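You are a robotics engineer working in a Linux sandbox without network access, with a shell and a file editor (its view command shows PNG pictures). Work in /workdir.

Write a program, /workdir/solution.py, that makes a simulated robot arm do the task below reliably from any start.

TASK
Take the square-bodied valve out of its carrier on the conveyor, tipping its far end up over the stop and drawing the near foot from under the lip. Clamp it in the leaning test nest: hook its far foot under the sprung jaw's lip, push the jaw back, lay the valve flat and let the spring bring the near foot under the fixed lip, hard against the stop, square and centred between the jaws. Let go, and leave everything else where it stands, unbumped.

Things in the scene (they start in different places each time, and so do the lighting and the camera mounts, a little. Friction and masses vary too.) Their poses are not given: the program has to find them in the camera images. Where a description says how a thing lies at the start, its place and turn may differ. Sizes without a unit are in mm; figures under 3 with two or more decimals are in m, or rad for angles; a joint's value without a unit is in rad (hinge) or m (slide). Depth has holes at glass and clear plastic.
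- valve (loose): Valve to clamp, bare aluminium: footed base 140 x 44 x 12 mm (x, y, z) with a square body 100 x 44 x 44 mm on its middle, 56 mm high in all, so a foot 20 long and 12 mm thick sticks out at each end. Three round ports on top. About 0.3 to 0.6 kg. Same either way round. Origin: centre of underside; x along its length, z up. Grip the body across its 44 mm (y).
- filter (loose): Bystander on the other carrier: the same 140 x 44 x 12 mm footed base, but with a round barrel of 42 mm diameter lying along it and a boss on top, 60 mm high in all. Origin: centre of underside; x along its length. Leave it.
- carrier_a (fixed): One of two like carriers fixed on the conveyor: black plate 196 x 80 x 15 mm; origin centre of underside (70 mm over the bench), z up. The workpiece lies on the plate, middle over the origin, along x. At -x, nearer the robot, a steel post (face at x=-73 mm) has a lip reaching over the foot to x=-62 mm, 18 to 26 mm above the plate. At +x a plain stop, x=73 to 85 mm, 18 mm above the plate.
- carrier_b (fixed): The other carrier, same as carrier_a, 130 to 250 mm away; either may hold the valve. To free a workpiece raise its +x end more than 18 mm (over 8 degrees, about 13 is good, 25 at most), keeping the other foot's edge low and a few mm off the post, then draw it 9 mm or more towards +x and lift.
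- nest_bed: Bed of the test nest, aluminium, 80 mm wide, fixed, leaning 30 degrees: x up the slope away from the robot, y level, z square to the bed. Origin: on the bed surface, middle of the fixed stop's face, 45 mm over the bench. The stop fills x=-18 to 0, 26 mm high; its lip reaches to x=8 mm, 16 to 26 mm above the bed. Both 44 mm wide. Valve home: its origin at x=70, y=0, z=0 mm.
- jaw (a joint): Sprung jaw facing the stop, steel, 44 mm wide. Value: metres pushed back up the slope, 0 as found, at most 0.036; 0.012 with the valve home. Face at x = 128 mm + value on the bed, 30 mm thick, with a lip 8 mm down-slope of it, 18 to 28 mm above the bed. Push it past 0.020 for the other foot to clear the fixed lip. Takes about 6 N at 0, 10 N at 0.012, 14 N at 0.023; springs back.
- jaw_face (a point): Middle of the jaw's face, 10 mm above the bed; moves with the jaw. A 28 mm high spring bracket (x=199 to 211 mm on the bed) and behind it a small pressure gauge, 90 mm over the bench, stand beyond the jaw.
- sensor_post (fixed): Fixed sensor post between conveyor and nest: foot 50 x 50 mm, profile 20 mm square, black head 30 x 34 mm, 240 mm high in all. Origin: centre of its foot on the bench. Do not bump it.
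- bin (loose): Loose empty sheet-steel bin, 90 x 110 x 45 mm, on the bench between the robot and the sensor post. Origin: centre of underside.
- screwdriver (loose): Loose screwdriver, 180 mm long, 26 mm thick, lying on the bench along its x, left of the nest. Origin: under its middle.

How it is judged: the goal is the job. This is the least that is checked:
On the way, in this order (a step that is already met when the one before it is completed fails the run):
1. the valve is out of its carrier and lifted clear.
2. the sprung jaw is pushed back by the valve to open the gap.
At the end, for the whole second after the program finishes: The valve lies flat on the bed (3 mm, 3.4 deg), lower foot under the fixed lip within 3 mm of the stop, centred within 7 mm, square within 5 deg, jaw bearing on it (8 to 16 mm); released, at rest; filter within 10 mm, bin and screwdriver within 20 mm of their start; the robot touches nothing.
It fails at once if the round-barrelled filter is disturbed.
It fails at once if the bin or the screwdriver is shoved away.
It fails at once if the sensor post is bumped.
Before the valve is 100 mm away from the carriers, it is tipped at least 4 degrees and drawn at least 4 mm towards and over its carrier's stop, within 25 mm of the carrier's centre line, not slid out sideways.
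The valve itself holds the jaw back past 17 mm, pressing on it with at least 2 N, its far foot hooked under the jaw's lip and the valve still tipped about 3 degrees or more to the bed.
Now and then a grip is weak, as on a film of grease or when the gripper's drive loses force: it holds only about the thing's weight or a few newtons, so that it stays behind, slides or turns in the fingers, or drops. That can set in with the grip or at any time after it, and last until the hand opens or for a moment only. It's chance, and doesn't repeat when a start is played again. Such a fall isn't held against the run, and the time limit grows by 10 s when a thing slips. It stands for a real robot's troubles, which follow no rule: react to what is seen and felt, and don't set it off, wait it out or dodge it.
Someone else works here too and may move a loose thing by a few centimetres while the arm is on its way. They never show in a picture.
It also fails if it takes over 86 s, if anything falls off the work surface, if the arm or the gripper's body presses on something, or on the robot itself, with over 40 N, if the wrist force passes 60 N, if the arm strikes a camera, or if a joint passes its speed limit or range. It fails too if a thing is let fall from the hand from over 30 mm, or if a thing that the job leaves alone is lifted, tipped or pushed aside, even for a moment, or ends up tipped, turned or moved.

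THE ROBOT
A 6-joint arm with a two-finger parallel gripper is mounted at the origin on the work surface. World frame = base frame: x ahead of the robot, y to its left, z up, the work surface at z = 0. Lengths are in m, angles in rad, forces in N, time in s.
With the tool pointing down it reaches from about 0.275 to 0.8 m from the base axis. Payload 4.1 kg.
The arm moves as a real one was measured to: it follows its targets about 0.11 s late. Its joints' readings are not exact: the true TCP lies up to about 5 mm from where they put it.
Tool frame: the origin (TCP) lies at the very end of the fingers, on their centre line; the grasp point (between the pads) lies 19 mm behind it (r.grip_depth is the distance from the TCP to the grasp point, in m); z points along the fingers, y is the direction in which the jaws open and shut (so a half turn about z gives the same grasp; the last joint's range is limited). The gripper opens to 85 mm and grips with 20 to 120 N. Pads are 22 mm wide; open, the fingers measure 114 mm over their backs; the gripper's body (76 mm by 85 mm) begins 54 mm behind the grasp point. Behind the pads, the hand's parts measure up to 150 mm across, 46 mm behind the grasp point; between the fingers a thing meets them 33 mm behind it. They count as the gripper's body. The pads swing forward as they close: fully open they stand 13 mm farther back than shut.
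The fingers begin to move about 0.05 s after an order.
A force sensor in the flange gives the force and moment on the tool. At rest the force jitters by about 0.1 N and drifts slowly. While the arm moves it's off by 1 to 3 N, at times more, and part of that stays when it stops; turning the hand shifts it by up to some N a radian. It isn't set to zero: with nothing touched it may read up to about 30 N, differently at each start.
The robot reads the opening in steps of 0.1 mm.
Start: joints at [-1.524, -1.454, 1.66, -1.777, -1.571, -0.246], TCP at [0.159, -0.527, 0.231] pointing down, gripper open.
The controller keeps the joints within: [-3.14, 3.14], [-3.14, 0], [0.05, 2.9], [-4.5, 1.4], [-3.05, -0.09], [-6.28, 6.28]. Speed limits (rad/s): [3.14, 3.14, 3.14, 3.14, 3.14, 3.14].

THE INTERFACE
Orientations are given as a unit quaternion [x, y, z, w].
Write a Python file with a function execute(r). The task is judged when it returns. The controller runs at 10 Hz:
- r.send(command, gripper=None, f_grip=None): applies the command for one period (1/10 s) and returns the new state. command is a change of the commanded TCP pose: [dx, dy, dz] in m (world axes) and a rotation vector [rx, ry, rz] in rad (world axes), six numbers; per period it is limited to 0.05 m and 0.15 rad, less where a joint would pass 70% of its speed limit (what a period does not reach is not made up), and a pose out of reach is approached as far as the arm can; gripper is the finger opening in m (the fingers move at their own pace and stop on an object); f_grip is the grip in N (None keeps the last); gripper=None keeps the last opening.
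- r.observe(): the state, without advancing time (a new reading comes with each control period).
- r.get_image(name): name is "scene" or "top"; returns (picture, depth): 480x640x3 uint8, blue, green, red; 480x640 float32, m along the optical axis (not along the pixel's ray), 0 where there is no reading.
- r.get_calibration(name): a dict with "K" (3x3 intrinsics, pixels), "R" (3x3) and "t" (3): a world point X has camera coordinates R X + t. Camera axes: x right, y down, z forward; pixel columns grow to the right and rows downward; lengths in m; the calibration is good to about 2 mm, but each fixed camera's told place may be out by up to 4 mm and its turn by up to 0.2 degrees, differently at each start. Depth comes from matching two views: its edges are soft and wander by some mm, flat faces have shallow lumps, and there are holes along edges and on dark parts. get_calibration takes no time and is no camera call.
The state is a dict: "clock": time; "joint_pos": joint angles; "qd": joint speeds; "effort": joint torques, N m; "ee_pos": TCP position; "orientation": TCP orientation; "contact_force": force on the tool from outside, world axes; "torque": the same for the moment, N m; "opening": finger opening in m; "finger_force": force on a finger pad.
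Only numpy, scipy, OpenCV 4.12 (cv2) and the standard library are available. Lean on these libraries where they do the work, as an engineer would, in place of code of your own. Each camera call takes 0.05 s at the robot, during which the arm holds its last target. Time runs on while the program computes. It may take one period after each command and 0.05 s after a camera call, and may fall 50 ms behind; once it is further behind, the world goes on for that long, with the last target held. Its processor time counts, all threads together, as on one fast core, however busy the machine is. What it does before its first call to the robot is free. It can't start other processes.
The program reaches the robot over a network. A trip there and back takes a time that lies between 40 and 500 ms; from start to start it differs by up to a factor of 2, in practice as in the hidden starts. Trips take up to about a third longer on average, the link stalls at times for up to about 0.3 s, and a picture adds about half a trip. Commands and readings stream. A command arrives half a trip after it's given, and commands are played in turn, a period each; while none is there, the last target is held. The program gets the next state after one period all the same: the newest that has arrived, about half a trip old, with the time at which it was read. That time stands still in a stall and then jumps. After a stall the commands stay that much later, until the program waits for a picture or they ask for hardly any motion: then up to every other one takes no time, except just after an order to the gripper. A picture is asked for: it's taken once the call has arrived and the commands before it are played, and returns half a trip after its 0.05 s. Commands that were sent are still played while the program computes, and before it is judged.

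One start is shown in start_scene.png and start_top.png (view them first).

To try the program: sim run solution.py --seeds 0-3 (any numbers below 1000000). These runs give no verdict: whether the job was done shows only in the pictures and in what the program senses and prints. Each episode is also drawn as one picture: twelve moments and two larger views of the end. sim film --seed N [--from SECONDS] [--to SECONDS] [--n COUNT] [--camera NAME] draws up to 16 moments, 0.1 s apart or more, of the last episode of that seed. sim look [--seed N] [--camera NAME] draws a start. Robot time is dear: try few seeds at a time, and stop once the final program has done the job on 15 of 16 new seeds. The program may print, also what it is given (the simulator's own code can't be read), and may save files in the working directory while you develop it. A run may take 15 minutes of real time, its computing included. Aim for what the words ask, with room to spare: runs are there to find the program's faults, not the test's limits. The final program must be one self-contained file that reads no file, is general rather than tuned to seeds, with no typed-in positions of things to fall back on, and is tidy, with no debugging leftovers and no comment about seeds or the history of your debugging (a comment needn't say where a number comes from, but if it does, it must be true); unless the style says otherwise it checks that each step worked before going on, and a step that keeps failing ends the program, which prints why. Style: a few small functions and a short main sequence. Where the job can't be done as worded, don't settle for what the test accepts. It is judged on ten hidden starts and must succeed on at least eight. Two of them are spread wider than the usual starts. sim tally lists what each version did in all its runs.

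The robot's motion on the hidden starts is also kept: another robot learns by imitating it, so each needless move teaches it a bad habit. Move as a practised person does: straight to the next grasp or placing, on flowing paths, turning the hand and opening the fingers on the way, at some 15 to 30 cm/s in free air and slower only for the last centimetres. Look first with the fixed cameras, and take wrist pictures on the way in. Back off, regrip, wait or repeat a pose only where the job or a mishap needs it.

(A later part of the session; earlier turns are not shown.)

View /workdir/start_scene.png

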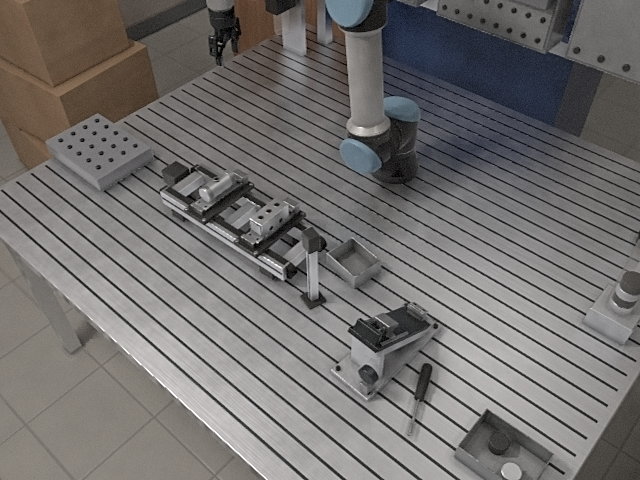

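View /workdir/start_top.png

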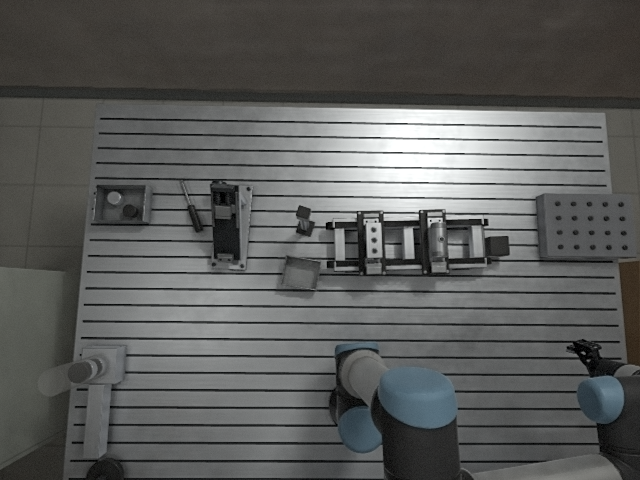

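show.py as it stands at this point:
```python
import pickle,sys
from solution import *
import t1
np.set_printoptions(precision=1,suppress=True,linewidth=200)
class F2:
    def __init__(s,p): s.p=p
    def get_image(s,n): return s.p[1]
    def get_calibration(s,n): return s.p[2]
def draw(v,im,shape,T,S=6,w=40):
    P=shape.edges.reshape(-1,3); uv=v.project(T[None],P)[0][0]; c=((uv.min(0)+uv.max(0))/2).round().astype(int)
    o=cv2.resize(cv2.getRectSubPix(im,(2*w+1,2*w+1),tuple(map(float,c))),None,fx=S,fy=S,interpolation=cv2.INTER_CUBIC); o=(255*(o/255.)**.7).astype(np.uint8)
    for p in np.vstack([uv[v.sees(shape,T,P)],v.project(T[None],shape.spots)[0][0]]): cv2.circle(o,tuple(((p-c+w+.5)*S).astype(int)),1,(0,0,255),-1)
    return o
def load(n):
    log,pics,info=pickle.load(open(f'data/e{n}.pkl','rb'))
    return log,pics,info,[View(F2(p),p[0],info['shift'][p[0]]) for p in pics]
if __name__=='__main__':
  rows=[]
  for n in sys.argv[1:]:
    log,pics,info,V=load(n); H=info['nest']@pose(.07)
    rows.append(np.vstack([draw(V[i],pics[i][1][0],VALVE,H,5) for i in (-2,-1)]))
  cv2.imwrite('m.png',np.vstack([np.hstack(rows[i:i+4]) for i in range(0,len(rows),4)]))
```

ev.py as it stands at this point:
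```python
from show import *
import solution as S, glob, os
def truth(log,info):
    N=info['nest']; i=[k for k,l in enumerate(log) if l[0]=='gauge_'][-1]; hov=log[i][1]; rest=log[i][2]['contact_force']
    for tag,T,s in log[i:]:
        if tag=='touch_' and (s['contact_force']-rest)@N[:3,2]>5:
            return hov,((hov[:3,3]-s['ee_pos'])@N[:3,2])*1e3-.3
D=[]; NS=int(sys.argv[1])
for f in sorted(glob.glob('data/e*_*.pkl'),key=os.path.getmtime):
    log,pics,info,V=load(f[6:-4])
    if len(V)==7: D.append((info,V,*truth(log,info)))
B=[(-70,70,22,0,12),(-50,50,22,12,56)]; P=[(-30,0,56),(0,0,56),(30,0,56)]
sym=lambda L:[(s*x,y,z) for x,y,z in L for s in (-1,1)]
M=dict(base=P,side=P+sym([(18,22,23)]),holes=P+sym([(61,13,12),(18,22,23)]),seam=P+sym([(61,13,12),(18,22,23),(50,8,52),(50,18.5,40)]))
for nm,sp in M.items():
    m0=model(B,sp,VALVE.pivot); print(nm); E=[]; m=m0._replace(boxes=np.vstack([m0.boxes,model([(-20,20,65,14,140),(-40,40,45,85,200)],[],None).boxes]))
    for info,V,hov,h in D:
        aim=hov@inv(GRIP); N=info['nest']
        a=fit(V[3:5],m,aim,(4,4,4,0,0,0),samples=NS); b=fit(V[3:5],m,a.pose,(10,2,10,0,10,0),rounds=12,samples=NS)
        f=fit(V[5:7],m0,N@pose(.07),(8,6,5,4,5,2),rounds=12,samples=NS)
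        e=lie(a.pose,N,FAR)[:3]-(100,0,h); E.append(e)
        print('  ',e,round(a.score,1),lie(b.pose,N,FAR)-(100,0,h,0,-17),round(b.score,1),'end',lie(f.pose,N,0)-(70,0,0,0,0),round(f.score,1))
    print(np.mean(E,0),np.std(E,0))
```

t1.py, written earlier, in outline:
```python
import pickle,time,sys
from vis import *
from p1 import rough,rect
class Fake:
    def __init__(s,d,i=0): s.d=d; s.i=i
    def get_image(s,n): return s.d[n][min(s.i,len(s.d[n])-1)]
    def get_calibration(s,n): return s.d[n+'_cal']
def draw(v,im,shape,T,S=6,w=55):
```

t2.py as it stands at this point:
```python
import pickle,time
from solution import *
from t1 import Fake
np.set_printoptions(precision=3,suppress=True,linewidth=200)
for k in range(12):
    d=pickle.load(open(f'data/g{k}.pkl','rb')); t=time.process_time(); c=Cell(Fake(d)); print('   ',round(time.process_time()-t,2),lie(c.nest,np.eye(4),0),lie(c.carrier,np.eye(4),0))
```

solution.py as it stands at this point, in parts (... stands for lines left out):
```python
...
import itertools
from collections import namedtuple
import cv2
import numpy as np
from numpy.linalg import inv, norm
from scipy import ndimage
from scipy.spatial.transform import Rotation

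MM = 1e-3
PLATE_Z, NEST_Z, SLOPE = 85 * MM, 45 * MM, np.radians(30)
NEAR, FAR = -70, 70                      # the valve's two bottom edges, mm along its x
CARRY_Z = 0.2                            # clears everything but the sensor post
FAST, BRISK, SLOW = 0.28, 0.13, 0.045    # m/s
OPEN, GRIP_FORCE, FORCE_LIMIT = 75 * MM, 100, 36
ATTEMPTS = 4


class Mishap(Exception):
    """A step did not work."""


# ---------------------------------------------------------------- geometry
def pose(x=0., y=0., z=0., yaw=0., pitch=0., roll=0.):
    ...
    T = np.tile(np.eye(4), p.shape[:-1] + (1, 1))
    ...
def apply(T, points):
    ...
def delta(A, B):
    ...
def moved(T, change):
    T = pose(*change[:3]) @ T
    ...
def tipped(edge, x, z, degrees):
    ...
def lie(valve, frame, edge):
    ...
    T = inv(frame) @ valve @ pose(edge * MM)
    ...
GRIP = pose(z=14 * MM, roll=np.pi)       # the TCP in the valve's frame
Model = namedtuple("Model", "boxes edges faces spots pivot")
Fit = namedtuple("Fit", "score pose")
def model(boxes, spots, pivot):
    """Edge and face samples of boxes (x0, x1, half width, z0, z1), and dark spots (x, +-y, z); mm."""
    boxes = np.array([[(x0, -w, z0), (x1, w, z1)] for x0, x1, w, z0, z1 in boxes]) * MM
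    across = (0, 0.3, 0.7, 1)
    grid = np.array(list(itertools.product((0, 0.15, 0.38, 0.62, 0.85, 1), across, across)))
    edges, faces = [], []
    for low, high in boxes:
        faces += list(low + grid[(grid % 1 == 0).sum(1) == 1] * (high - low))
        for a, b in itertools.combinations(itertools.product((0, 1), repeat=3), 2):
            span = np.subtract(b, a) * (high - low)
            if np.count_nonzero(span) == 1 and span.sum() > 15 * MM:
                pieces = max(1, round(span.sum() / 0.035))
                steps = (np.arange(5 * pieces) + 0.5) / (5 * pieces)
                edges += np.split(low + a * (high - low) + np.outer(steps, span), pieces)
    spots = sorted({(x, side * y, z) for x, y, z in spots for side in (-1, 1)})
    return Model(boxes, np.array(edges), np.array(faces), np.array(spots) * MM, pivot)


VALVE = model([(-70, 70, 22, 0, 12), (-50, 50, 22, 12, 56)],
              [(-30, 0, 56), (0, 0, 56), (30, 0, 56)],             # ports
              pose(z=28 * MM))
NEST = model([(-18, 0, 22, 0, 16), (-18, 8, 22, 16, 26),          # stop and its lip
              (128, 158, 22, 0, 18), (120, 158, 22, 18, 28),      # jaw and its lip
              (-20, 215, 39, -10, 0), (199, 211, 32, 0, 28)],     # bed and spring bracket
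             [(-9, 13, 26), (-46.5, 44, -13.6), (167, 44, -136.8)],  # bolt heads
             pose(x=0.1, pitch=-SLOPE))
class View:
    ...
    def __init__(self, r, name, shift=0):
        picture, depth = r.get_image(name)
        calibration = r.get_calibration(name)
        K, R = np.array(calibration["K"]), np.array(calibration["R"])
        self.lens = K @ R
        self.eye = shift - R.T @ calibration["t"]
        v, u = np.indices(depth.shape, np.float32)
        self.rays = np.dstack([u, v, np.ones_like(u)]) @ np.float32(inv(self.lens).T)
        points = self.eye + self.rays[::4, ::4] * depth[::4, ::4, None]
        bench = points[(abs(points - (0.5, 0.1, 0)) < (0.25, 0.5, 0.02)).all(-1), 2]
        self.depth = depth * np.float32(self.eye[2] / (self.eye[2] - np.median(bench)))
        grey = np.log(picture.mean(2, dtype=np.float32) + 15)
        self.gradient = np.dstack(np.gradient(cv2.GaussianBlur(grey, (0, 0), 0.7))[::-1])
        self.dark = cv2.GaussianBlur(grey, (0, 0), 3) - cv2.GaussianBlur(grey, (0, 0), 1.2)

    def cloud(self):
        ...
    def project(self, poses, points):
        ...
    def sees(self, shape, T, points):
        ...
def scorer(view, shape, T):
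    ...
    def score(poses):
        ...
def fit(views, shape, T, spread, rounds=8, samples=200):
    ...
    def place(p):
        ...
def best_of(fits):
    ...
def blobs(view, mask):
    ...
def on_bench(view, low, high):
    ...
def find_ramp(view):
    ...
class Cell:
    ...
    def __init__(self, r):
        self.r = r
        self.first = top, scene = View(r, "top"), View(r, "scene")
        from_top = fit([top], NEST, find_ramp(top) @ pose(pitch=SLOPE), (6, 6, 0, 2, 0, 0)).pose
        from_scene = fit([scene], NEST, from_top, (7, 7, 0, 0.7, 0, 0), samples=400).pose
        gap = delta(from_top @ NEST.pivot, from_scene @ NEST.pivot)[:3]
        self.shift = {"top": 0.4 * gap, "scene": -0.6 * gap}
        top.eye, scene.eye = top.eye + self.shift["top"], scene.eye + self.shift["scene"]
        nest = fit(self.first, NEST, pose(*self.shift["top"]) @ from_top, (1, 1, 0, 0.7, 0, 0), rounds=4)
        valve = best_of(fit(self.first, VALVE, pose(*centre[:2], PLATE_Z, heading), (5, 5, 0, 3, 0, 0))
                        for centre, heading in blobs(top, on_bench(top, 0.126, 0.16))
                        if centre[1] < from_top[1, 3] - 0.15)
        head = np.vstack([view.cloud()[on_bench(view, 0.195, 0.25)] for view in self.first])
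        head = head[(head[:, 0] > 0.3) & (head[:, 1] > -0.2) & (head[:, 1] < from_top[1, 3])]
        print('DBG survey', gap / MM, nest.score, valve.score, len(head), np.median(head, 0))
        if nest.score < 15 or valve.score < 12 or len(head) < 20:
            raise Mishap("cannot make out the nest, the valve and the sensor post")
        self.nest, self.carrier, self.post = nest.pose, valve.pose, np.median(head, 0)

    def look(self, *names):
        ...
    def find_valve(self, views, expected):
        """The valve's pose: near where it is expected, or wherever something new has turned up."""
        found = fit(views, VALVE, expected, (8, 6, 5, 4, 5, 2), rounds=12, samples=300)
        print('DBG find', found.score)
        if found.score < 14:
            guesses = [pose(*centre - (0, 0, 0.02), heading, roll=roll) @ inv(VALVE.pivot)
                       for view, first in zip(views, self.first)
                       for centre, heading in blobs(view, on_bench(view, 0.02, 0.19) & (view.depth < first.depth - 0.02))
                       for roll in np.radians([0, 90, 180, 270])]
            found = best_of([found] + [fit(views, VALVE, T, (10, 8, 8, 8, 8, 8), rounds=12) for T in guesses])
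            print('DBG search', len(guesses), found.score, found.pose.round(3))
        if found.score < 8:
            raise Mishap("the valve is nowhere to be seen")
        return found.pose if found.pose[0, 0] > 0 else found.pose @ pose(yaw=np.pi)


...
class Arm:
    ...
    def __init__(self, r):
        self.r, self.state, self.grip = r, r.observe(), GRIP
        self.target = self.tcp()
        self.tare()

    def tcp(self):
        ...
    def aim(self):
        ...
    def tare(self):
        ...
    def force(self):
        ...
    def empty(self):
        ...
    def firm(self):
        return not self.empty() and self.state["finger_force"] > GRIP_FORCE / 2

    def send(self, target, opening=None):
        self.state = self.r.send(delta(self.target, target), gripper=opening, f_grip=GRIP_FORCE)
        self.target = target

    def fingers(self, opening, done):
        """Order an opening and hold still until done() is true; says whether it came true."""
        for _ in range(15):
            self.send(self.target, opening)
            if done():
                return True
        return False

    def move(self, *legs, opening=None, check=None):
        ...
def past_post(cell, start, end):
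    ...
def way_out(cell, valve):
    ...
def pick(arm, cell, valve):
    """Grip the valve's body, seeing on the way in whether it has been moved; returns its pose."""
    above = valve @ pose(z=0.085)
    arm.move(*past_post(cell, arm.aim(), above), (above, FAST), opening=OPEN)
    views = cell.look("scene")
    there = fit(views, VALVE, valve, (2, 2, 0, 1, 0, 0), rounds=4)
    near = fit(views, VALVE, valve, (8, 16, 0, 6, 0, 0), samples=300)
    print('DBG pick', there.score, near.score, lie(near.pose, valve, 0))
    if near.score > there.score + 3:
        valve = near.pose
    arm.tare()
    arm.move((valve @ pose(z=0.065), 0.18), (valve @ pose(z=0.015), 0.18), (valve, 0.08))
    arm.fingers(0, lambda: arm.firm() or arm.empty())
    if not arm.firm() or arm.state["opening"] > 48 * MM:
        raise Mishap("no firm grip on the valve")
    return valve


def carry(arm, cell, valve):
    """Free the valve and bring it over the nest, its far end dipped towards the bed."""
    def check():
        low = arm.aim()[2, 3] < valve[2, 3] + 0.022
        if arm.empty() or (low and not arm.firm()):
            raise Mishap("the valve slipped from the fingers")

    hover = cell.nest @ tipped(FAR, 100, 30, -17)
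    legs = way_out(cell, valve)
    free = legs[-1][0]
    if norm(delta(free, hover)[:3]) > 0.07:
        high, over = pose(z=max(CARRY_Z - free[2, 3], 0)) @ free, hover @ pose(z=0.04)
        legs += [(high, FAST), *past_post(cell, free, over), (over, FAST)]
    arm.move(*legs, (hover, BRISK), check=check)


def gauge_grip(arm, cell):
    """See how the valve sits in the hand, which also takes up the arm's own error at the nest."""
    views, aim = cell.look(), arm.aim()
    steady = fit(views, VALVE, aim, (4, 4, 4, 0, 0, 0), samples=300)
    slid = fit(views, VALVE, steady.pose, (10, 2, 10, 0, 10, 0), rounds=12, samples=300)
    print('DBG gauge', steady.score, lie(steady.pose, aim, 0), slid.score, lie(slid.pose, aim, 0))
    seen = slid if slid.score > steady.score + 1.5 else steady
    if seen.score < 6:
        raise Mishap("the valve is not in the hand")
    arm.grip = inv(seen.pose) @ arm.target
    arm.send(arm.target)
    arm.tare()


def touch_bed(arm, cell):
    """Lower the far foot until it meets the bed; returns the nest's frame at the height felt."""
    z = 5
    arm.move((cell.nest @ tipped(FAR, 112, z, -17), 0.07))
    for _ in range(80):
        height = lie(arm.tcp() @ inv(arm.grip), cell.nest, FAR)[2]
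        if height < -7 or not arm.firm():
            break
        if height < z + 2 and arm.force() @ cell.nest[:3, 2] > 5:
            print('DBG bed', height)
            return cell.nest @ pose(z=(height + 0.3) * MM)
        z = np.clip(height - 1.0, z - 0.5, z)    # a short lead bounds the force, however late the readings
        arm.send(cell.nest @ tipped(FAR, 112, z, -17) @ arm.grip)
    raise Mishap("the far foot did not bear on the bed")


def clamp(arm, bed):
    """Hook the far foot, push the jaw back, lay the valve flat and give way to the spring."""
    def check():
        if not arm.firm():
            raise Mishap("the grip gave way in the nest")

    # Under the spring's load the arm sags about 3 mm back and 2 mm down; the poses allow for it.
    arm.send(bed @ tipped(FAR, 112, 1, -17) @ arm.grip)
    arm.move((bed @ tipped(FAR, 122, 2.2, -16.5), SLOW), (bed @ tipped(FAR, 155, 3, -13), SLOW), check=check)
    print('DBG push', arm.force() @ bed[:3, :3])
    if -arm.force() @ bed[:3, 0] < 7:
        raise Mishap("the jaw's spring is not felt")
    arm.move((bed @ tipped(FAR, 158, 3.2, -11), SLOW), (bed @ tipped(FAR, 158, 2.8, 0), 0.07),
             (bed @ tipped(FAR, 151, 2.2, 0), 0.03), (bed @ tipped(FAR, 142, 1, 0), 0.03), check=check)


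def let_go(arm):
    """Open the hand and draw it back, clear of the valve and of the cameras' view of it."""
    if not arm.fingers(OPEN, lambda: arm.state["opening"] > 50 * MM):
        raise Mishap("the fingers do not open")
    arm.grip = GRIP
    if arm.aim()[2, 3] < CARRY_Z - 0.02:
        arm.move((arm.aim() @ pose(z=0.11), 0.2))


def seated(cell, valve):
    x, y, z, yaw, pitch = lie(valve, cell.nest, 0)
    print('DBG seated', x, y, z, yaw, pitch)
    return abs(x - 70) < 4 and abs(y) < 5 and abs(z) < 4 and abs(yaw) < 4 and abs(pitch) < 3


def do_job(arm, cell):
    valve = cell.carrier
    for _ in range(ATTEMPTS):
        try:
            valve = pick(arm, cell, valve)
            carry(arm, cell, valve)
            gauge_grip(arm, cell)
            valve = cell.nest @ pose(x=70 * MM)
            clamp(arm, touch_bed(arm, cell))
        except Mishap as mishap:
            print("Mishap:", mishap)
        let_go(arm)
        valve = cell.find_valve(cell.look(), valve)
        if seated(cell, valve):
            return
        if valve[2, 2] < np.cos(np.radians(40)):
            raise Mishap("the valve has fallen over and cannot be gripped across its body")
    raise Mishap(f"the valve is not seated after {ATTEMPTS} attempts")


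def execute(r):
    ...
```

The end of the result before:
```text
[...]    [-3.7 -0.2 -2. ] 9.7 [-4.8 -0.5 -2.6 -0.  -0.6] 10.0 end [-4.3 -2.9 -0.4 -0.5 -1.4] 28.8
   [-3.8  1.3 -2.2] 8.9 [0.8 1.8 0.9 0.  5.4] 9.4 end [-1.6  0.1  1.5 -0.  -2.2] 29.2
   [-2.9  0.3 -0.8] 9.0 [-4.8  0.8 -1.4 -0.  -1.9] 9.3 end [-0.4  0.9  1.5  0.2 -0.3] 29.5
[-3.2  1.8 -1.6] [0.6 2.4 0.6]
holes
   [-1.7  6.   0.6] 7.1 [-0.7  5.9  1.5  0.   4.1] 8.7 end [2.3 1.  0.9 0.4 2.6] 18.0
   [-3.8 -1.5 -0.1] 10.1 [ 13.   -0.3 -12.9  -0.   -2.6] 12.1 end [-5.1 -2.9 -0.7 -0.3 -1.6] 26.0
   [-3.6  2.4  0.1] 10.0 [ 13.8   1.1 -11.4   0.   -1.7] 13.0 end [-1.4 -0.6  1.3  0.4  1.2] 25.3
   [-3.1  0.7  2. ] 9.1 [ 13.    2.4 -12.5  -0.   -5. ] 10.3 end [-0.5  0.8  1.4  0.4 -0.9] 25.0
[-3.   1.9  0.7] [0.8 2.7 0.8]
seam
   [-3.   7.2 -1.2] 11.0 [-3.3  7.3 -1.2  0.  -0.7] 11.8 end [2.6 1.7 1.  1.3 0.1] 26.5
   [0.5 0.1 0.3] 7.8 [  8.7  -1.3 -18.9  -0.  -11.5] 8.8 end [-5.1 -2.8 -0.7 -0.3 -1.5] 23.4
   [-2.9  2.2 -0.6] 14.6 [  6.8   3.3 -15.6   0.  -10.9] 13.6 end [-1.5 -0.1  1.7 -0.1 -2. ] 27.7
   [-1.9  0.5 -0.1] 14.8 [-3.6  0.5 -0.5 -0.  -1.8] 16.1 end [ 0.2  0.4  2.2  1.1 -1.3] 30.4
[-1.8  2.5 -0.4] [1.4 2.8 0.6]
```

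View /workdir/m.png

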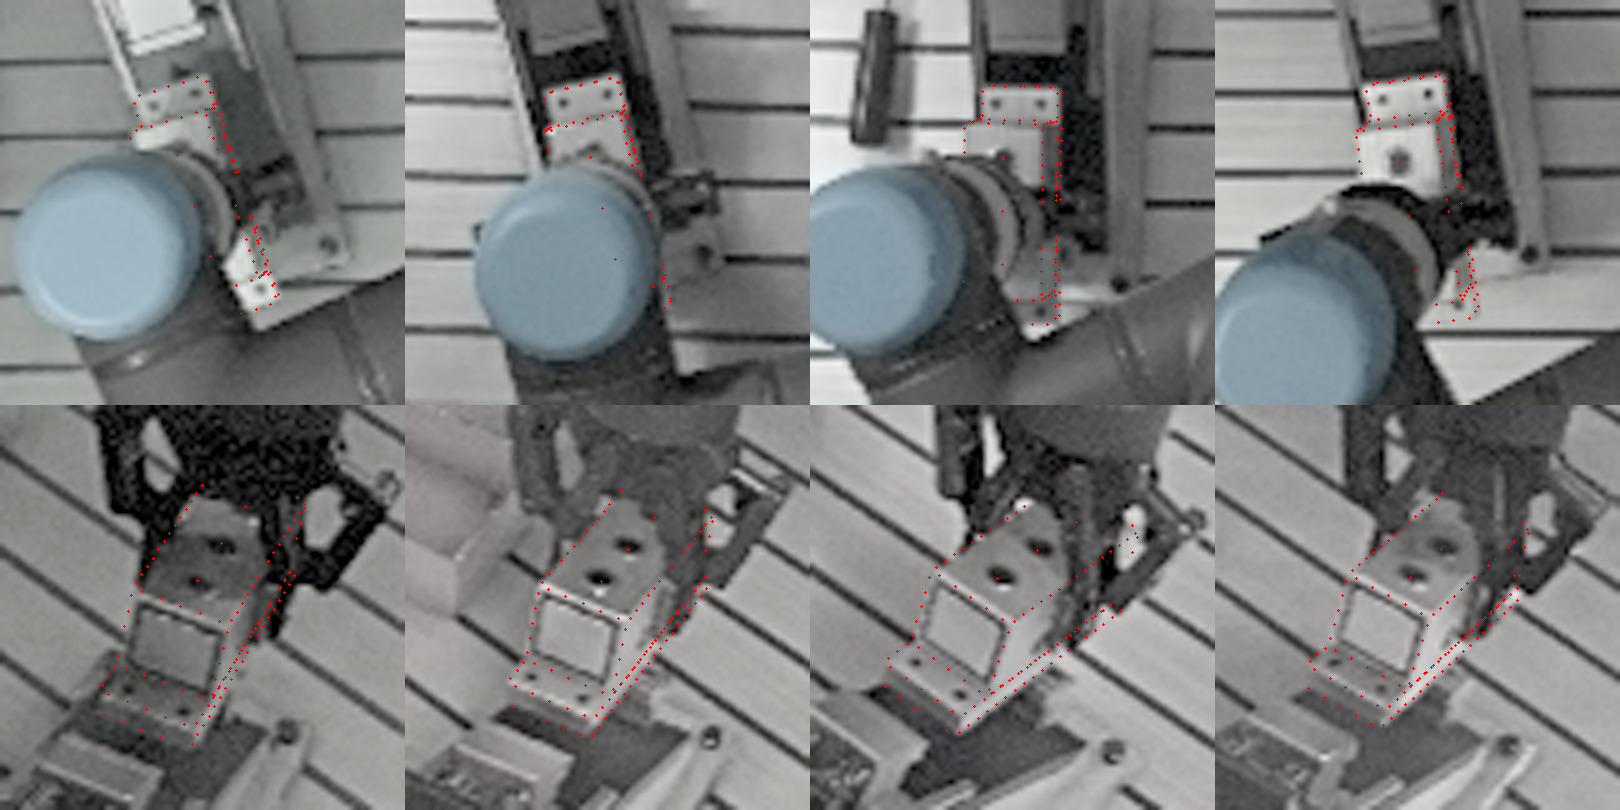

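```bash
cd /workdir; sim run dev.py --seeds 4-11 | grep -v -e drawn -e 'printed:'
```

```text
seed 4: ran (25.0 s, 0.74 s of it while the program computed)
  peaks (forces smoothed over 0.04 s; joint_speed as a share of its limit): {'wrist_N': 21.05, 'joint_speed': 0.25}
    DBG survey [-0.84  1.71  0.  ] 41.232260045531426 29.236265773259333 313 [0.52 0.17 0.23]
    DBG pick 12.021390247267801 12.119313484261557 [ 0.66 -0.79  0.   -0.57  0.  ]
    DBG gauge 14.575011454586683 [-3.91 -1.61 -2.81  0.   -0.  ] 15.052726597794049 [-4.27 -1.6  -2.55  0.   -0.53]
    DBG bed -2.610419726685336
    DBG push [-11.58  -1.53   2.4 ]
    DBG find 18.560526942740413
    DBG seated 68.98722986283113 0.1774296291405797 1.4729787311228149 0.6535528635868706 -2.2639792191762727
    The valve is clamped in the nest.
    grip ['pick@6.6:102N/43', 'let_go@21.2:0N/56']
    saved 444_17761
seed 5: ran (24.64 s, 0.72 s of it while the program computed)
  peaks (forces smoothed over 0.04 s; joint_speed as a share of its limit): {'wrist_N': 20.28, 'joint_speed': 0.21}
    DBG survey [-1.  -1.5  0. ] 57.46677494443581 29.848473448649525 403 [0.6  0.12 0.23]
    DBG pick 13.865298015966678 14.144343196225357 [-2.41 -5.75  0.    1.67  0.  ]
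    DBG gauge 16.377952180523796 [-3.41 -1.4  -1.66  0.   -0.  ] 17.702068620044614 [-8.42 -1.4   3.44  0.   -6.76]
    DBG bed -1.8411018152469163
    DBG push [-11.41  -2.19   3.34]
    DBG find 25.163916826213722
    DBG seated 68.60094234557168 0.5371965772378307 -0.5235598590826729 0.738853824613944 -0.18980285912669165
    The valve is clamped in the nest.
    grip ['pick@6.0:102N/43', 'let_go@20.7:46N/44']
    saved 434_17761
seed 6: ran (22.59 s, 0.77 s of it while the program computed)
  peaks (forces smoothed over 0.04 s; joint_speed as a share of its limit): {'wrist_N': 25.04, 'joint_speed': 0.25}
    DBG survey [ 6.62 -1.4   0.  ] 42.88904073072031 24.4071191048461 344 [0.54 0.14 0.23]
    DBG pick 12.614264487132212 12.82570419967561 [-0.38  1.96  0.    1.49  0.  ]
    DBG gauge 14.559173500619947 [-4.88 -1.47  0.18  0.   -0.  ] 14.230772317959287 [-5.52 -1.83  1.67 -0.   -1.85]
    DBG bed 0.0974046732707505
    DBG push [-11.8   -1.79   2.91]
    DBG find 19.236855731133275
    DBG seated 69.30449075100448 3.285072866540922 0.8991908038901986 -0.21818374946520286 -0.9430630953565728
    The valve is clamped in the nest.
    grip ['pick@5.5:102N/43', 'let_go@18.9:47N/44']
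    saved 387_17760
seed 7: ran (23.85 s, 0.73 s of it while the program computed)
  peaks (forces smoothed over 0.04 s; joint_speed as a share of its limit): {'wrist_N': 17.33, 'joint_speed': 0.27}
    DBG survey [-2.17  3.39  0.  ] 53.67720556108757 30.127966845860406 347 [0.53 0.15 0.23]
    DBG pick 11.2126224712758 11.249485329037789 [ 0.41 -0.02  0.    0.03  0.  ]
    DBG gauge 16.251737439808576 [-0.26 -4.14 -1.37 -0.   -0.  ] 16.954578771731356 [-2.04 -4.52  1.96  0.   -3.24]
    DBG bed -2.0939072102578
    DBG push [-10.77  -0.57   1.98]
    DBG find 27.35560502538014
    DBG seated 69.71050820116187 -0.8587996926041619 2.2482294350125027 -0.03085827926931367 0.9452624041001311
    The valve is clamped in the nest.
    grip ['pick@6.2:102N/43', 'let_go@20.2:0N/51']
    saved 377_17760
seed 8: ran (36.8 s, 0.97 s of it while the program computed)
  peaks (forces smoothed over 0.04 s; joint_speed as a share of its limit): {'wrist_N': 20.35, 'joint_speed': 0.27}
    DBG survey [4.09 0.43 0.  ] 47.303807057177565 30.572493422417864 379 [0.58 0.1  0.23]
    DBG pick 11.686959060120566 11.712989193309978 [0.09 0.49 0.   0.17 0.  ]
    Mishap: the valve slipped from the fingers
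    DBG find 22.818091405010936
    DBG seated 171.30196083297193 -406.3798995701296 -50.5682054099425 12.701168778877593 -28.280140979135933
    DBG pick 11.14591187299343 11.28001021416451 [-2.11 -0.35  0.    1.63  0.  ]
    Mishap: the valve slipped from the fingers
    DBG find 20.43048250520348
    DBG seated 166.63185702395216 -404.9736275159393 -50.934770923663606 13.655836652590189 -28.341640453853074
    DBG pick 12.211073928831354 12.231545068523179 [-0.3  -0.13 -0.   -0.15  0.  ]
    DBG gauge 13.266777998568326 [ 0.07 -2.21 -0.62 -0.   -0.  ] 13.892888652922972 [-1.83 -2.52  0.13  0.   -2.72]
    DBG bed 0.331522071091897
    DBG push [-10.51  -1.5    4.69]
    DBG find 23.414355671272478
    DBG seated 68.20727844719043 -1.8432517968560713 1.3500943674392696 0.3029326404065708 -1.3025813331877851
    The valve is clamped in the nest.
    grip ['pick@6.3:102N/43', 'carry@6.6:16N/44', 'pick@12.4:102N/43', 'carry@13.8:39N/44', 'pick@19.9:101N/43', 'let_go@32.9:8N/44']
    saved 453_17798
seed 9: ran (22.81 s, 0.68 s of it while the program computed)
  peaks (forces smoothed over 0.04 s; joint_speed as a share of its limit): {'wrist_N': 17.96, 'joint_speed': 0.23}
    DBG survey [-4.55  2.85  0.  ] 52.58433716474345 30.07734840161812 335 [0.59 0.1  0.23]
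    DBG pick 13.990207406734665 14.039464691161728 [ 0.76 -0.83  0.    0.52  0.  ]
    DBG gauge 15.882879112857596 [-2.31  0.77 -1.08 -0.    0.  ] 16.688877484790986 [-3.13  1.05 -0.74 -0.   -1.61]
    DBG bed 0.3321786520452986
    DBG push [-9.8   0.25  2.48]
    DBG find 23.541080479433315
    DBG seated 69.42045040993516 2.765259461277286 1.0121396736566535 -0.3302513213711929 -0.6121532356654396
    The valve is clamped in the nest.
    grip ['pick@5.7:102N/43', 'let_go@19.1:0N/60']
    saved 473_17780
seed 10: ran (23.34 s, 0.77 s of it while the program computed)
  peaks (forces smoothed over 0.04 s; joint_speed as a share of its limit): {'wrist_N': 18.29, 'joint_speed': 0.26}
    DBG survey [2.48 3.49 0.  ] 37.66766761050663 27.298768115652365 317 [0.53 0.06 0.23]
    DBG pick 12.223450806651233 13.053136743393218 [-0.2   5.27  0.   -0.62  0.  ]
    DBG gauge 14.69397617504802 [-1.82  1.88  1.3   0.   -0.  ] 14.864003360728166 [-2.66  1.5   1.24  0.   -0.5 ]
    DBG bed 1.6460267534259936
    DBG push [-11.19  -0.45   4.37]
    DBG find 25.03010543701085
    DBG seated 71.86384817229319 0.5519434999080308 1.0221151145945184 1.090603722266913 1.9926311466287356
    The valve is clamped in the nest.
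    grip ['pick@6.3:102N/43', 'let_go@19.3:0N/48']
    saved 468_17778
seed 11: ran (39.73 s, 1.12 s of it while the program computed)
  peaks (forces smoothed over 0.04 s; joint_speed as a share of its limit): {'wrist_N': 39.74, 'joint_speed': 0.22}
    DBG survey [ 2.47 -3.86  0.  ] 55.653123085778894 31.6908187886551 362 [0.58 0.15 0.23]
    DBG pick 12.89862295561347 14.15708762980607 [-0.53  4.19  0.   -4.28  0.  ]
    DBG gauge 17.98198499866461 [-3.05 -4.09 -2.43 -0.   -0.  ] 20.29556348309791 [-0.78 -3.32 -5.74 -0.    4.65]
    DBG bed -1.3512011310319767
    DBG push [-11.25  -2.28   3.76]
    DBG find 23.30447891895693
    DBG seated 77.07192446900201 -0.8156530121837813 8.198479395641028 0.4420397549255855 -3.7845415219006715
    DBG pick 13.141792160603824 13.193100564246318 [-1.09  0.81  0.    0.26 -0.  ]
    DBG gauge 18.588385132658924 [ 0.34 -1.71 -4.18  0.    0.  ] 17.892080839602862 [-0.33 -3.75 -8.67  0.    3.81]
    DBG bed -3.0799192223908283
    DBG push [-12.89  -2.88   4.85]
    DBG find 25.472856321034
    DBG seated 69.53461810149119 -0.24194723586862255 0.40633696997668944 -0.6044739233320977 -1.3272220797589438
    The valve is clamped in the nest.
    grip ['pick@6.1:100N/43', 'let_go@19.2:0N/46', 'pick@24.0:101N/43', 'let_go@36.2:0N/55']
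    saved 427_17792
8 run
```

```bash
cd /workdir; cat > ev.py <<'E'
from show import *
import solution as S, glob, os, itertools
from multiprocessing import Pool
def truth(log,info):
    N=info['nest']; i=[k for k,l in enumerate(log) if l[0]=='gauge_'][0]; hov=log[i][1]; rest=log[i][2]['contact_force']
    for tag,T,s in log[i:]:
        if tag=='touch_' and (s['contact_force']-rest)@N[:3,2]>5:
            return log[i][2]['clock'],hov,((hov[:3,3]-s['ee_pos'])@N[:3,2])*1e3-.3
D=[]
for f in sorted(glob.glob('data/e*_*.pkl'),key=os.path.getmtime):
    log,pics,info,V=load(f[6:-4]); t,hov,h=truth(log,info)
    k=max(i for i,p in enumerate(pics) if p[3]['clock']<t+.01)
    for v,p in zip(V,pics): v.g=np.log(p[1][0].mean(2,dtype=np.float32)+15); v.d0=v.dark
    D.append((info,V[k-1:k+1],V[-2:],hov,h))
B=[(-70,70,22,0,12),(-50,50,22,12,56)]; P=[(-30,0,56),(0,0,56),(30,0,56)]
sym=lambda L:[(s*x,y,z) for x,y,z in L for s in (-1,1)]
M=dict(base=P,holes=P+sym([(61,13,12)]),hs=P+sym([(61,13,12),(50,8,52),(50,18.5,40)]),all=P+sym([(61,13,12),(18,22,23),(50,8,52),(50,18.5,40)]))
def run(a):
    nm,bh,sg,hand=a
    m=m0=model(B,M[nm],VALVE.pivot); R=[]
    if hand: m=m0._replace(boxes=np.vstack([m0.boxes,model([(-14,14,65,14,50),(-38,38,45,85,200)],[],None).boxes]))
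    for info,V,W,hov,h in D:
        for v in V+W:
            v.dark=cv2.GaussianBlur(cv2.morphologyEx(cv2.GaussianBlur(v.g,(0,0),.6),cv2.MORPH_BLACKHAT,cv2.getStructuringElement(cv2.MORPH_ELLIPSE,(bh,bh))),(0,0),.9)-.05 if bh else v.d0
            v.gradient=np.dstack(np.gradient(cv2.GaussianBlur(v.g,(0,0),sg))[::-1])
        aim=hov@inv(GRIP); N=info['nest']
        a_=fit(V,m,aim,(4,4,4,0,0,0),samples=300); b=fit(V,m,a_.pose,(10,2,10,0,10,0),rounds=12,samples=300)
        f=fit(W,m0,N@pose(.07),(8,6,5,4,5,2),rounds=12,samples=300)
        R.append(np.r_[lie(a_.pose,N,FAR)[:3]-(100,0,h),(lie(b.pose,N,FAR)-(100,0,h,0,-17))[[0,2,4]],b.score-a_.score,lie(f.pose,N,0)-(70,0,0,0,0),a_.score,f.score])
    R=np.array(R); return f'{a}\n  mean {R.mean(0)}\n  std  {R.std(0)} maxgain {R[:,6].max():.1f}'
if __name__=='__main__':
    print('steady xyz | slid x z pitch | gain | end x y z yaw pitch | scores')
    for s in Pool(4).map(run,[(n,bh,sg,h) for n in M for bh in (0,9) for sg in (.7,) for h in (0,1) if bh or n=='base']): print(s)
E
export OMP_NUM_THREADS=1 OPENBLAS_NUM_THREADS=1; python3 ev.py
```

```text
steady xyz | slid x z pitch | gain | end x y z yaw pitch | scores
('base', 0, 0.7, 0)
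  mean [-2.5 -0.4 -0.1 -3.9 -0.8 -1.5  0.7 -0.6  0.5  1.   0.2 -0.6 15.7 23.7]
  std  [1.4 2.6 1.5 2.2 1.8 2.5 0.7 1.3 1.6 0.7 0.5 1.2 1.9 2.6] maxgain 2.3
('base', 0, 0.7, 1)
  mean [-3.  -0.1 -0.5 -3.7 -0.7 -0.3  0.5 -0.6  0.5  1.   0.2 -0.6  9.8 23.7]
  std  [1.6 2.9 1.4 2.2 1.6 2.2 0.9 1.3 1.6 0.7 0.5 1.2 1.8 2.6] maxgain 3.1
('base', 9, 0.7, 0)
  mean [-2.7 -0.4 -0.5 -4.6 -1.1 -1.6  0.6 -0.6  0.4  0.7  0.3 -0.4 16.6 25.3]
  std  [1.7 2.7 1.4 3.1 2.2 3.  1.1 1.3 1.6 0.8 0.5 1.2 1.8 2.6] maxgain 2.6
('base', 9, 0.7, 1)
  mean [-3.1 -0.1 -0.5 -3.5 -0.6  0.1  0.6 -0.6  0.4  0.7  0.3 -0.4 10.2 25.3]
  std  [1.6 2.9 1.5 2.3 1.6 2.3 0.9 1.3 1.6 0.8 0.5 1.2 1.8 2.6] maxgain 3.3
('holes', 9, 0.7, 0)
  mean [-2.4 -0.2  0.4 -3.  -0.2 -0.6  1.  -1.9  1.1  0.4  0.8 -0.5 26.1 26.8]
  std  [1.5 2.7 1.7 1.8 1.6 2.4 0.9 2.  2.3 0.8 1.2 1.3 2.7 2.6] maxgain 2.4
('holes', 9, 0.7, 1)
  mean [-3.1 -0.1 -0.1 -3.  -0.1  0.2  1.3 -1.9  1.1  0.4  0.8 -0.5 18.9 26.8]
  std  [1.5 2.7 1.5 1.9 1.7 2.  1.3 2.  2.3 0.8 1.2 1.3 2.4 2.6] maxgain 4.4
('hs', 9, 0.7, 0)
  mean [-1.8 -0.1 -0.3 -2.7 -0.2 -1.   0.1 -0.8  0.6  1.   0.6 -1.  37.5 37.3]
  std  [1.7 2.5 1.1 1.9 1.3 2.1 2.7 2.7 1.4 1.2 1.  0.9 4.3 2.7] maxgain 3.9
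('hs', 9, 0.7, 1)
  mean [-1.8  0.3 -0.3 -2.9 -0.5 -1.5  0.6 -0.8  0.6  1.   0.6 -1.  30.5 37.3]
  std  [1.8 2.6 1.3 1.8 1.2 1.2 2.1 2.7 1.4 1.2 1.  0.9 4.1 2.7] maxgain 5.0
('all', 9, 0.7, 0)
  mean [-1.9  0.  -0.2 -2.9 -0.3 -1.3 -0.8 -1.3  0.   0.6  0.6 -0.9 42.2 42.9]
  std  [1.7 2.5 1.3 2.  1.3 1.6 2.6 1.8 1.4 0.7 0.9 0.7 5.  2.9] maxgain 1.6
('all', 9, 0.7, 1)
  mean [-1.8  0.3 -0.2 -3.3 -0.6 -1.7 -0.2 -1.3  0.   0.6  0.6 -0.9 32.2 42.9]
  std  [1.8 2.7 1.3 1.7 1.3 1.2 2.8 1.8 1.4 0.7 0.9 0.7 4.1 2.9] maxgain 5.2
```

```bash
cd /workdir; python3 - <<'E'
s=open('solution.py').read()
def rep(a,b):
    global s
    assert s.count(a)==1,a
    s=s.replace(a,b)
rep("""              [(-30, 0, 56), (0, 0, 56), (30, 0, 56)],             # ports
""","""              [(end * x, y, z) for end in (-1, 1) for x, y, z in
               [(0, 0, 56), (30, 0, 56), (18, 22, 23),              # ports
                (61, 13, 12), (50, 8, 52), (50, 18.5, 40)]],        # foot holes, seam of the end cover
""")
rep("""        self.dark = cv2.GaussianBlur(grey, (0, 0), 3) - cv2.GaussianBlur(grey, (0, 0), 1.2)
""","""        disc = cv2.getStructuringElement(cv2.MORPH_ELLIPSE, (9, 9))
        pits = cv2.morphologyEx(cv2.GaussianBlur(grey, (0, 0), 0.6), cv2.MORPH_BLACKHAT, disc)
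        self.dark = cv2.GaussianBlur(pits, (0, 0), 0.9) - 0.05
""")
a=s.index("def carry("); b=s.index("def let_go")
s=s[:a]+'''def carry(arm, cell, valve):
    """Free the valve and bring it over the nest, its far end dipped towards the bed."""
    def check():
        low = arm.aim()[2, 3] < valve[2, 3] + 0.022      # higher up, a weak grip is best kept shut
        if arm.empty() or (low and not arm.firm()):
            raise Mishap("the valve slipped from the fingers")
        arm.unsure |= not arm.firm()

    hover = cell.nest @ tipped(FAR, 100, 30, -17)
    legs = way_out(cell, valve)
    free = legs[-1][0]
    if norm(delta(free, hover)[:3]) > 0.07:
        high, over = pose(z=max(CARRY_Z - free[2, 3], 0)) @ free, hover @ pose(z=0.04)
        legs += [(high, FAST), *past_post(cell, free, over), (over, FAST)]
    arm.move(*legs, (hover, BRISK), check=check)


def gauge_grip(arm, cell):
    """See how the valve sits in the hand, which also takes up the arm's own error at the nest."""
    views, aim = cell.look(), arm.aim()
    steady = fit(views, VALVE, aim, (4, 4, 4, 0, 0, 0), samples=300)
    slid = fit(views, VALVE, steady.pose, (10, 2, 10, 0, 10, 0), rounds=12, samples=300)
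    print('DBG gauge', steady.score, lie(steady.pose, aim, 0), slid.score, lie(slid.pose, aim, 0))
    seen = slid if slid.score > steady.score + 4 else steady
    arm.send(arm.target)
    if arm.empty():
        raise Mishap("the valve slipped from the fingers")
    arm.unsure |= seen is slid or seen.score < SEEN
    if seen.score >= SEEN:
        arm.grip = inv(seen.pose) @ arm.target
    arm.tare()


def touch(arm, frame, edge, place, z):
    """Lower a bottom edge of the valve at place(z) until it bears on the bed; returns that z."""
    def height():
        return lie(arm.tcp() @ inv(arm.grip), frame, edge)[2]

    least = arm.force() @ frame[:3, 2]
    arm.move((place(z), 0.07))
    arm.hold(lambda: height() < z + 2 and norm(arm.state["qd"]) < 0.01)
    sag = height() - z
    for _ in range(100):
        if z < -12 or not arm.firm():
            break
        pressure = arm.force() @ frame[:3, 2]
        if pressure > least + 5:
            print('DBG touch', height(), sag, pressure, least)
            return height() + 0.3
        least = min(least, pressure)
        z = np.clip(height() - sag - 1.3, z - 0.5, z)    # a short lead bounds the force despite the lag
        arm.send(place(z) @ arm.grip)
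    raise Mishap("the valve's foot did not bear on the bed")


def clamp(arm, nest):
    """Hook the far foot, push the jaw back, lay the valve flat and give way to the spring."""
    def check():
        if not arm.firm():
            raise Mishap("the grip gave way in the nest")

    level = touch(arm, nest, FAR, lambda z: nest @ tipped(FAR, 112, z, -17), 8 if arm.unsure else 3.5)
    bed = nest @ pose(z=level * MM)
    arm.send(bed @ tipped(FAR, 112, 1, -17) @ arm.grip)
    # Under the spring's load the arm gives about 3 mm backwards and 2 mm down; the poses allow for it.
    arm.move((bed @ tipped(FAR, 122, 2.2, -16.5), SLOW), (bed @ tipped(FAR, 155, 3, -13), SLOW), check=check)
    print('DBG push', arm.force() @ bed[:3, :3])
    if -arm.force() @ bed[:3, 0] < 5:
        raise Mishap("the jaw's spring is not felt")

    def near_foot_at(z):
        return bed @ tipped(FAR, 157, 2.8, np.degrees((2.8 - z) / (FAR - NEAR)))

    flat, legs = 0, [(bed @ tipped(FAR, 157, 3.2, -11), SLOW)]
    if arm.unsure:
        flat, legs = np.degrees(-touch(arm, bed, NEAR, near_foot_at, 11) / (FAR - NEAR)), []
        print('DBG flat', flat)
    arm.move(*legs, (bed @ tipped(FAR, 157, 2.8, flat), 0.07), (bed @ tipped(FAR, 151, 2.2, flat), 0.03),
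             (bed @ tipped(FAR, 142, 1, flat), 0.03), check=check)


'''+s[b:]
rep('''    def fingers(self, opening, done):
        """Order an opening and hold still until done() is true; says whether it came true."""''','''    def hold(self, done, opening=None):
        """Hold still until done() is true; says whether it came true."""''')
rep("arm.fingers(0, lambda: arm.firm() or arm.empty())","arm.hold(lambda: arm.firm() or arm.empty(), opening=0)")
rep('arm.fingers(OPEN, lambda: arm.state["opening"] > 50 * MM)','arm.hold(lambda: arm.state["opening"] > 50 * MM, opening=OPEN)')
rep("clamp(arm, touch_bed(arm, cell))","clamp(arm, cell.nest)")
rep("        self.tare()\n\n    def tcp","        self.unsure = False                  # whether the valve may sit turned in the fingers\n        self.tare()\n\n    def tcp")
rep("        if valve[2, 2] <","        arm.unsure = True\n        if valve[2, 2] <")
rep("ATTEMPTS = 4\n","SEEN = 18                                # least score of a valve that is really there\nATTEMPTS = 4\n")
rep("found.score < 14","found.score < 1.5 * SEEN"); rep("found.score < 8","found.score < SEEN"); rep("valve.score < 12","valve.score < SEEN")
open('solution.py','w').write(s)
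E
sed -i "s/'fingers'/'hold'/" wrap.py
cat > t2.py <<'E'
import pickle,time,glob,os
from show import *
from t1 import Fake
for k in range(12):
    d=pickle.load(open(f'data/g{k}.pkl','rb')); c=Cell(Fake(d)); top=c.first[0]
    print('   ',lie(c.nest,np.eye(4),0),lie(c.carrier,np.eye(4),0),[round(fit(c.first, VALVE, pose(*ce[:2], PLATE_Z, h), (5, 5, 0, 3, 0, 0)).score,1) for ce,h in blobs(top, on_bench(top, 0.126, 0.16))])
for f in sorted(glob.glob('data/e*_*.pkl'),key=os.path.getmtime):
    log,pics,info,V=load(f[6:-4]); v=info['carrier']; o=[]
    for dy in (0,.012,-.03):
        T=v@pose(0,dy); a=fit(V[2:3],VALVE,T,(2,2,0,1,0,0),rounds=4); b=fit(V[2:3],VALVE,T,(8,16,0,6,0,0),samples=300)
        o+=[round(a.score,1),round(b.score,1),lie(b.pose,v,0)[[0,1,3]]]
    print(*o, 'empty carrier',round(fit(V[-2:],VALVE,v,(8,6,5,4,5,2),rounds=12,samples=300).score,1),'empty nest',round(fit(V[:2],VALVE,info['nest']@pose(.07),(8,6,5,4,5,2),rounds=12,samples=300).score,1))
E
export OMP_NUM_THREADS=1 OPENBLAS_NUM_THREADS=1; python3 t2.py | sed 's/np.float64//g'
```

```text
DBG survey [ 8.6 -5.2  0. ] 50.506369447164445 60.53795498820182 395 [0.6 0.2 0.2]
    [483.2 341.1  45.   16.5  30. ] [583.2 -71.8  85.    6.5   0. ] [(25.9), (36.5), (60.5)]
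DBG survey [-12.7  -1.7   0. ] 50.010798791014125 59.166498334915175 308 [0.5 0.1 0.2]
    [366.7 310.3  45.    6.7  30. ] [ 494.  -302.4   85.    -7.     0. ] [(32.9), (17.8), (59.2)]
DBG survey [2.3 1.  0. ] 61.42502042289565 56.65154414867934 342 [0.5 0.1 0.2]
    [467.  247.3  45.   14.7  30. ] [ 480.1 -162.3   85.     1.5    0. ] [(24.6), (56.7), (35.5)]
DBG survey [-4.   3.6  0. ] 67.59231488411456 56.492340464197994 320 [0.6 0.1 0.2]
    [474.7 359.   45.   -0.3  30. ] [ 540.7 -301.    85.    -5.9    0. ] [(33.2), (33.0), (56.5)]
DBG survey [-1.2 -1.5  0. ] 62.33734779730844 48.26808155117065 375 [0.6 0.1 0.2]
    [435.3 368.8  45.    8.6  30. ] [ 562.3 -248.    85.    -3.7    0. ] [(24.3), (33.5), (48.3)]
DBG survey [-1.4  1.9  0. ] 44.89295248007748 57.650242718310224 304 [0.5 0.2 0.2]
    [444.7 393.   45.    3.5  30. ] [524.9 -63.2  85.   -6.9   0. ] [(21.9), (57.7), (35.7)]
DBG survey [-4.2  2.4 -0. ] 56.58975345044401 63.660819922911514 334 [0.6 0.1 0.2]
    [473.6 336.9  45.   13.7  30. ] [ 561.7 -332.5   85.     3.3    0. ] [(25.4), (63.7), (30.8)]
DBG survey [4.1 0.6 0. ] 51.54911242511658 56.665548522977154 366 [0.6 0.1 0.2]
    [453.2 313.2  45.   -8.7  30. ] [ 559.5 -116.9   85.     3.4    0. ] [(17.2), (30.6), (56.7)]
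DBG survey [-2.7  3.1  0. ] 60.31795280315872 53.77121297751703 315 [0.5 0.1 0.2]
    [377.5 380.3  45.   -8.2  30. ] [516.5 -48.3  85.   -3.1   0. ] [(22.3), (53.8), (34.4)]
DBG survey [ 7.7 -0.7  0. ] 49.41005914150568 50.391829747025206 329 [0.5 0.1 0.2]
    [388.2 318.6  45.   11.   30. ] [ 513.6 -295.2   85.    -2.6    0. ] [(15.4), (37.6), (50.4)]
DBG survey [ 3.2 -3.9 -0. ] 61.4059123821129 58.90596776346348 371 [0.6 0.1 0.2]
    [429.7 370.8  45.    1.2  30. ] [540.2 -50.   85.   -4.8   0. ] [(35.5), (58.9), (35.9)]
DBG survey [ 3.9  3.4 -0. ] 43.70780439805123 55.99707251065134 350 [0.5 0.1 0.2]
    [467.5 250.8  45.    5.   30. ] [ 555.4 -188.6   85.    -5.2    0. ] [(16.3), (56.0), (35.6)]
30.6 33.3 [-3.3  0.6  0.7] 30.5 33.2 [-3.3  0.6  0.7] 5.1 30.4 [-3.6  0.4  0.7] empty carrier 10.5 empty nest 11.5
24.6 25.0 [ 0.5  1.4 -1.3] 19.7 24.9 [ 0.5  1.4 -1.3] 7.6 24.4 [ 0.6  1.4 -1.3] empty carrier 0.9 empty nest 16.8
28.4 28.5 [-1.5  0.1 -0.8] 26.0 28.4 [-1.5  0.1 -0.9] 8.5 18.2 [  5.4 -48.6   1.7] empty carrier 8.3 empty nest 18.6
28.5 29.6 [-0.9 -4.9  0.8] 18.6 29.4 [-0.9 -4.8  0.8] 4.8 29.2 [-0.8 -5.   0.9] empty carrier 8.2 empty nest 9.5
29.0 29.6 [-2.6 -2.7  2.7] 23.2 29.5 [-2.7 -2.7  2.6] 14.1 28.9 [-2.7 -3.   2.8] empty carrier 18.6 empty nest 9.7
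25.9 25.7 [ 0.1 -0.4 -0.5] 17.1 25.6 [ 0.1 -0.3 -0.6] 3.0 25.2 [ 0.1 -0.3 -0.5] empty carrier 6.1 empty nest 18.5
28.5 30.8 [-1.6 -6.3 -0.8] 13.3 30.6 [-1.7 -6.4 -0.9] 7.1 30.5 [-1.7 -6.4 -0.9] empty carrier 14.5 empty nest 16.8
27.5 27.5 [ 0.1 -0.8 -0.2] 15.6 27.4 [ 0.1 -0.8 -0.2] 8.6 27.0 [ 0.1 -0.8 -0.2] empty carrier 10.0 empty nest 3.6
27.8 27.9 [-0.4 -0.7  1.2] 25.7 27.8 [-0.1  4.2 -0.5] 8.8 15.6 [  5.5 -29.7   0.2] empty carrier 5.7 empty nest 3.8
32.9 32.9 [-0.7 -1.1  0.2] 30.2 32.9 [-0.6 -1.1  0.2] 13.2 32.4 [-0.6 -0.9  0.1] empty carrier 22.2 empty nest 13.9
28.7 29.6 [-0.4  4.  -4.1] 25.6 29.6 [-0.5  4.1 -4.1] 8.2 28.9 [-0.6  3.6 -3.6] empty carrier 17.4 empty nest 14.9
26.9 27.0 [-0.7 -0.7 -0.1] 14.2 26.9 [-0.7 -0.6 -0.1] 12.4 26.5 [-0.9 -0.7 -0.2] empty carrier 11.6 empty nest 16.8
```

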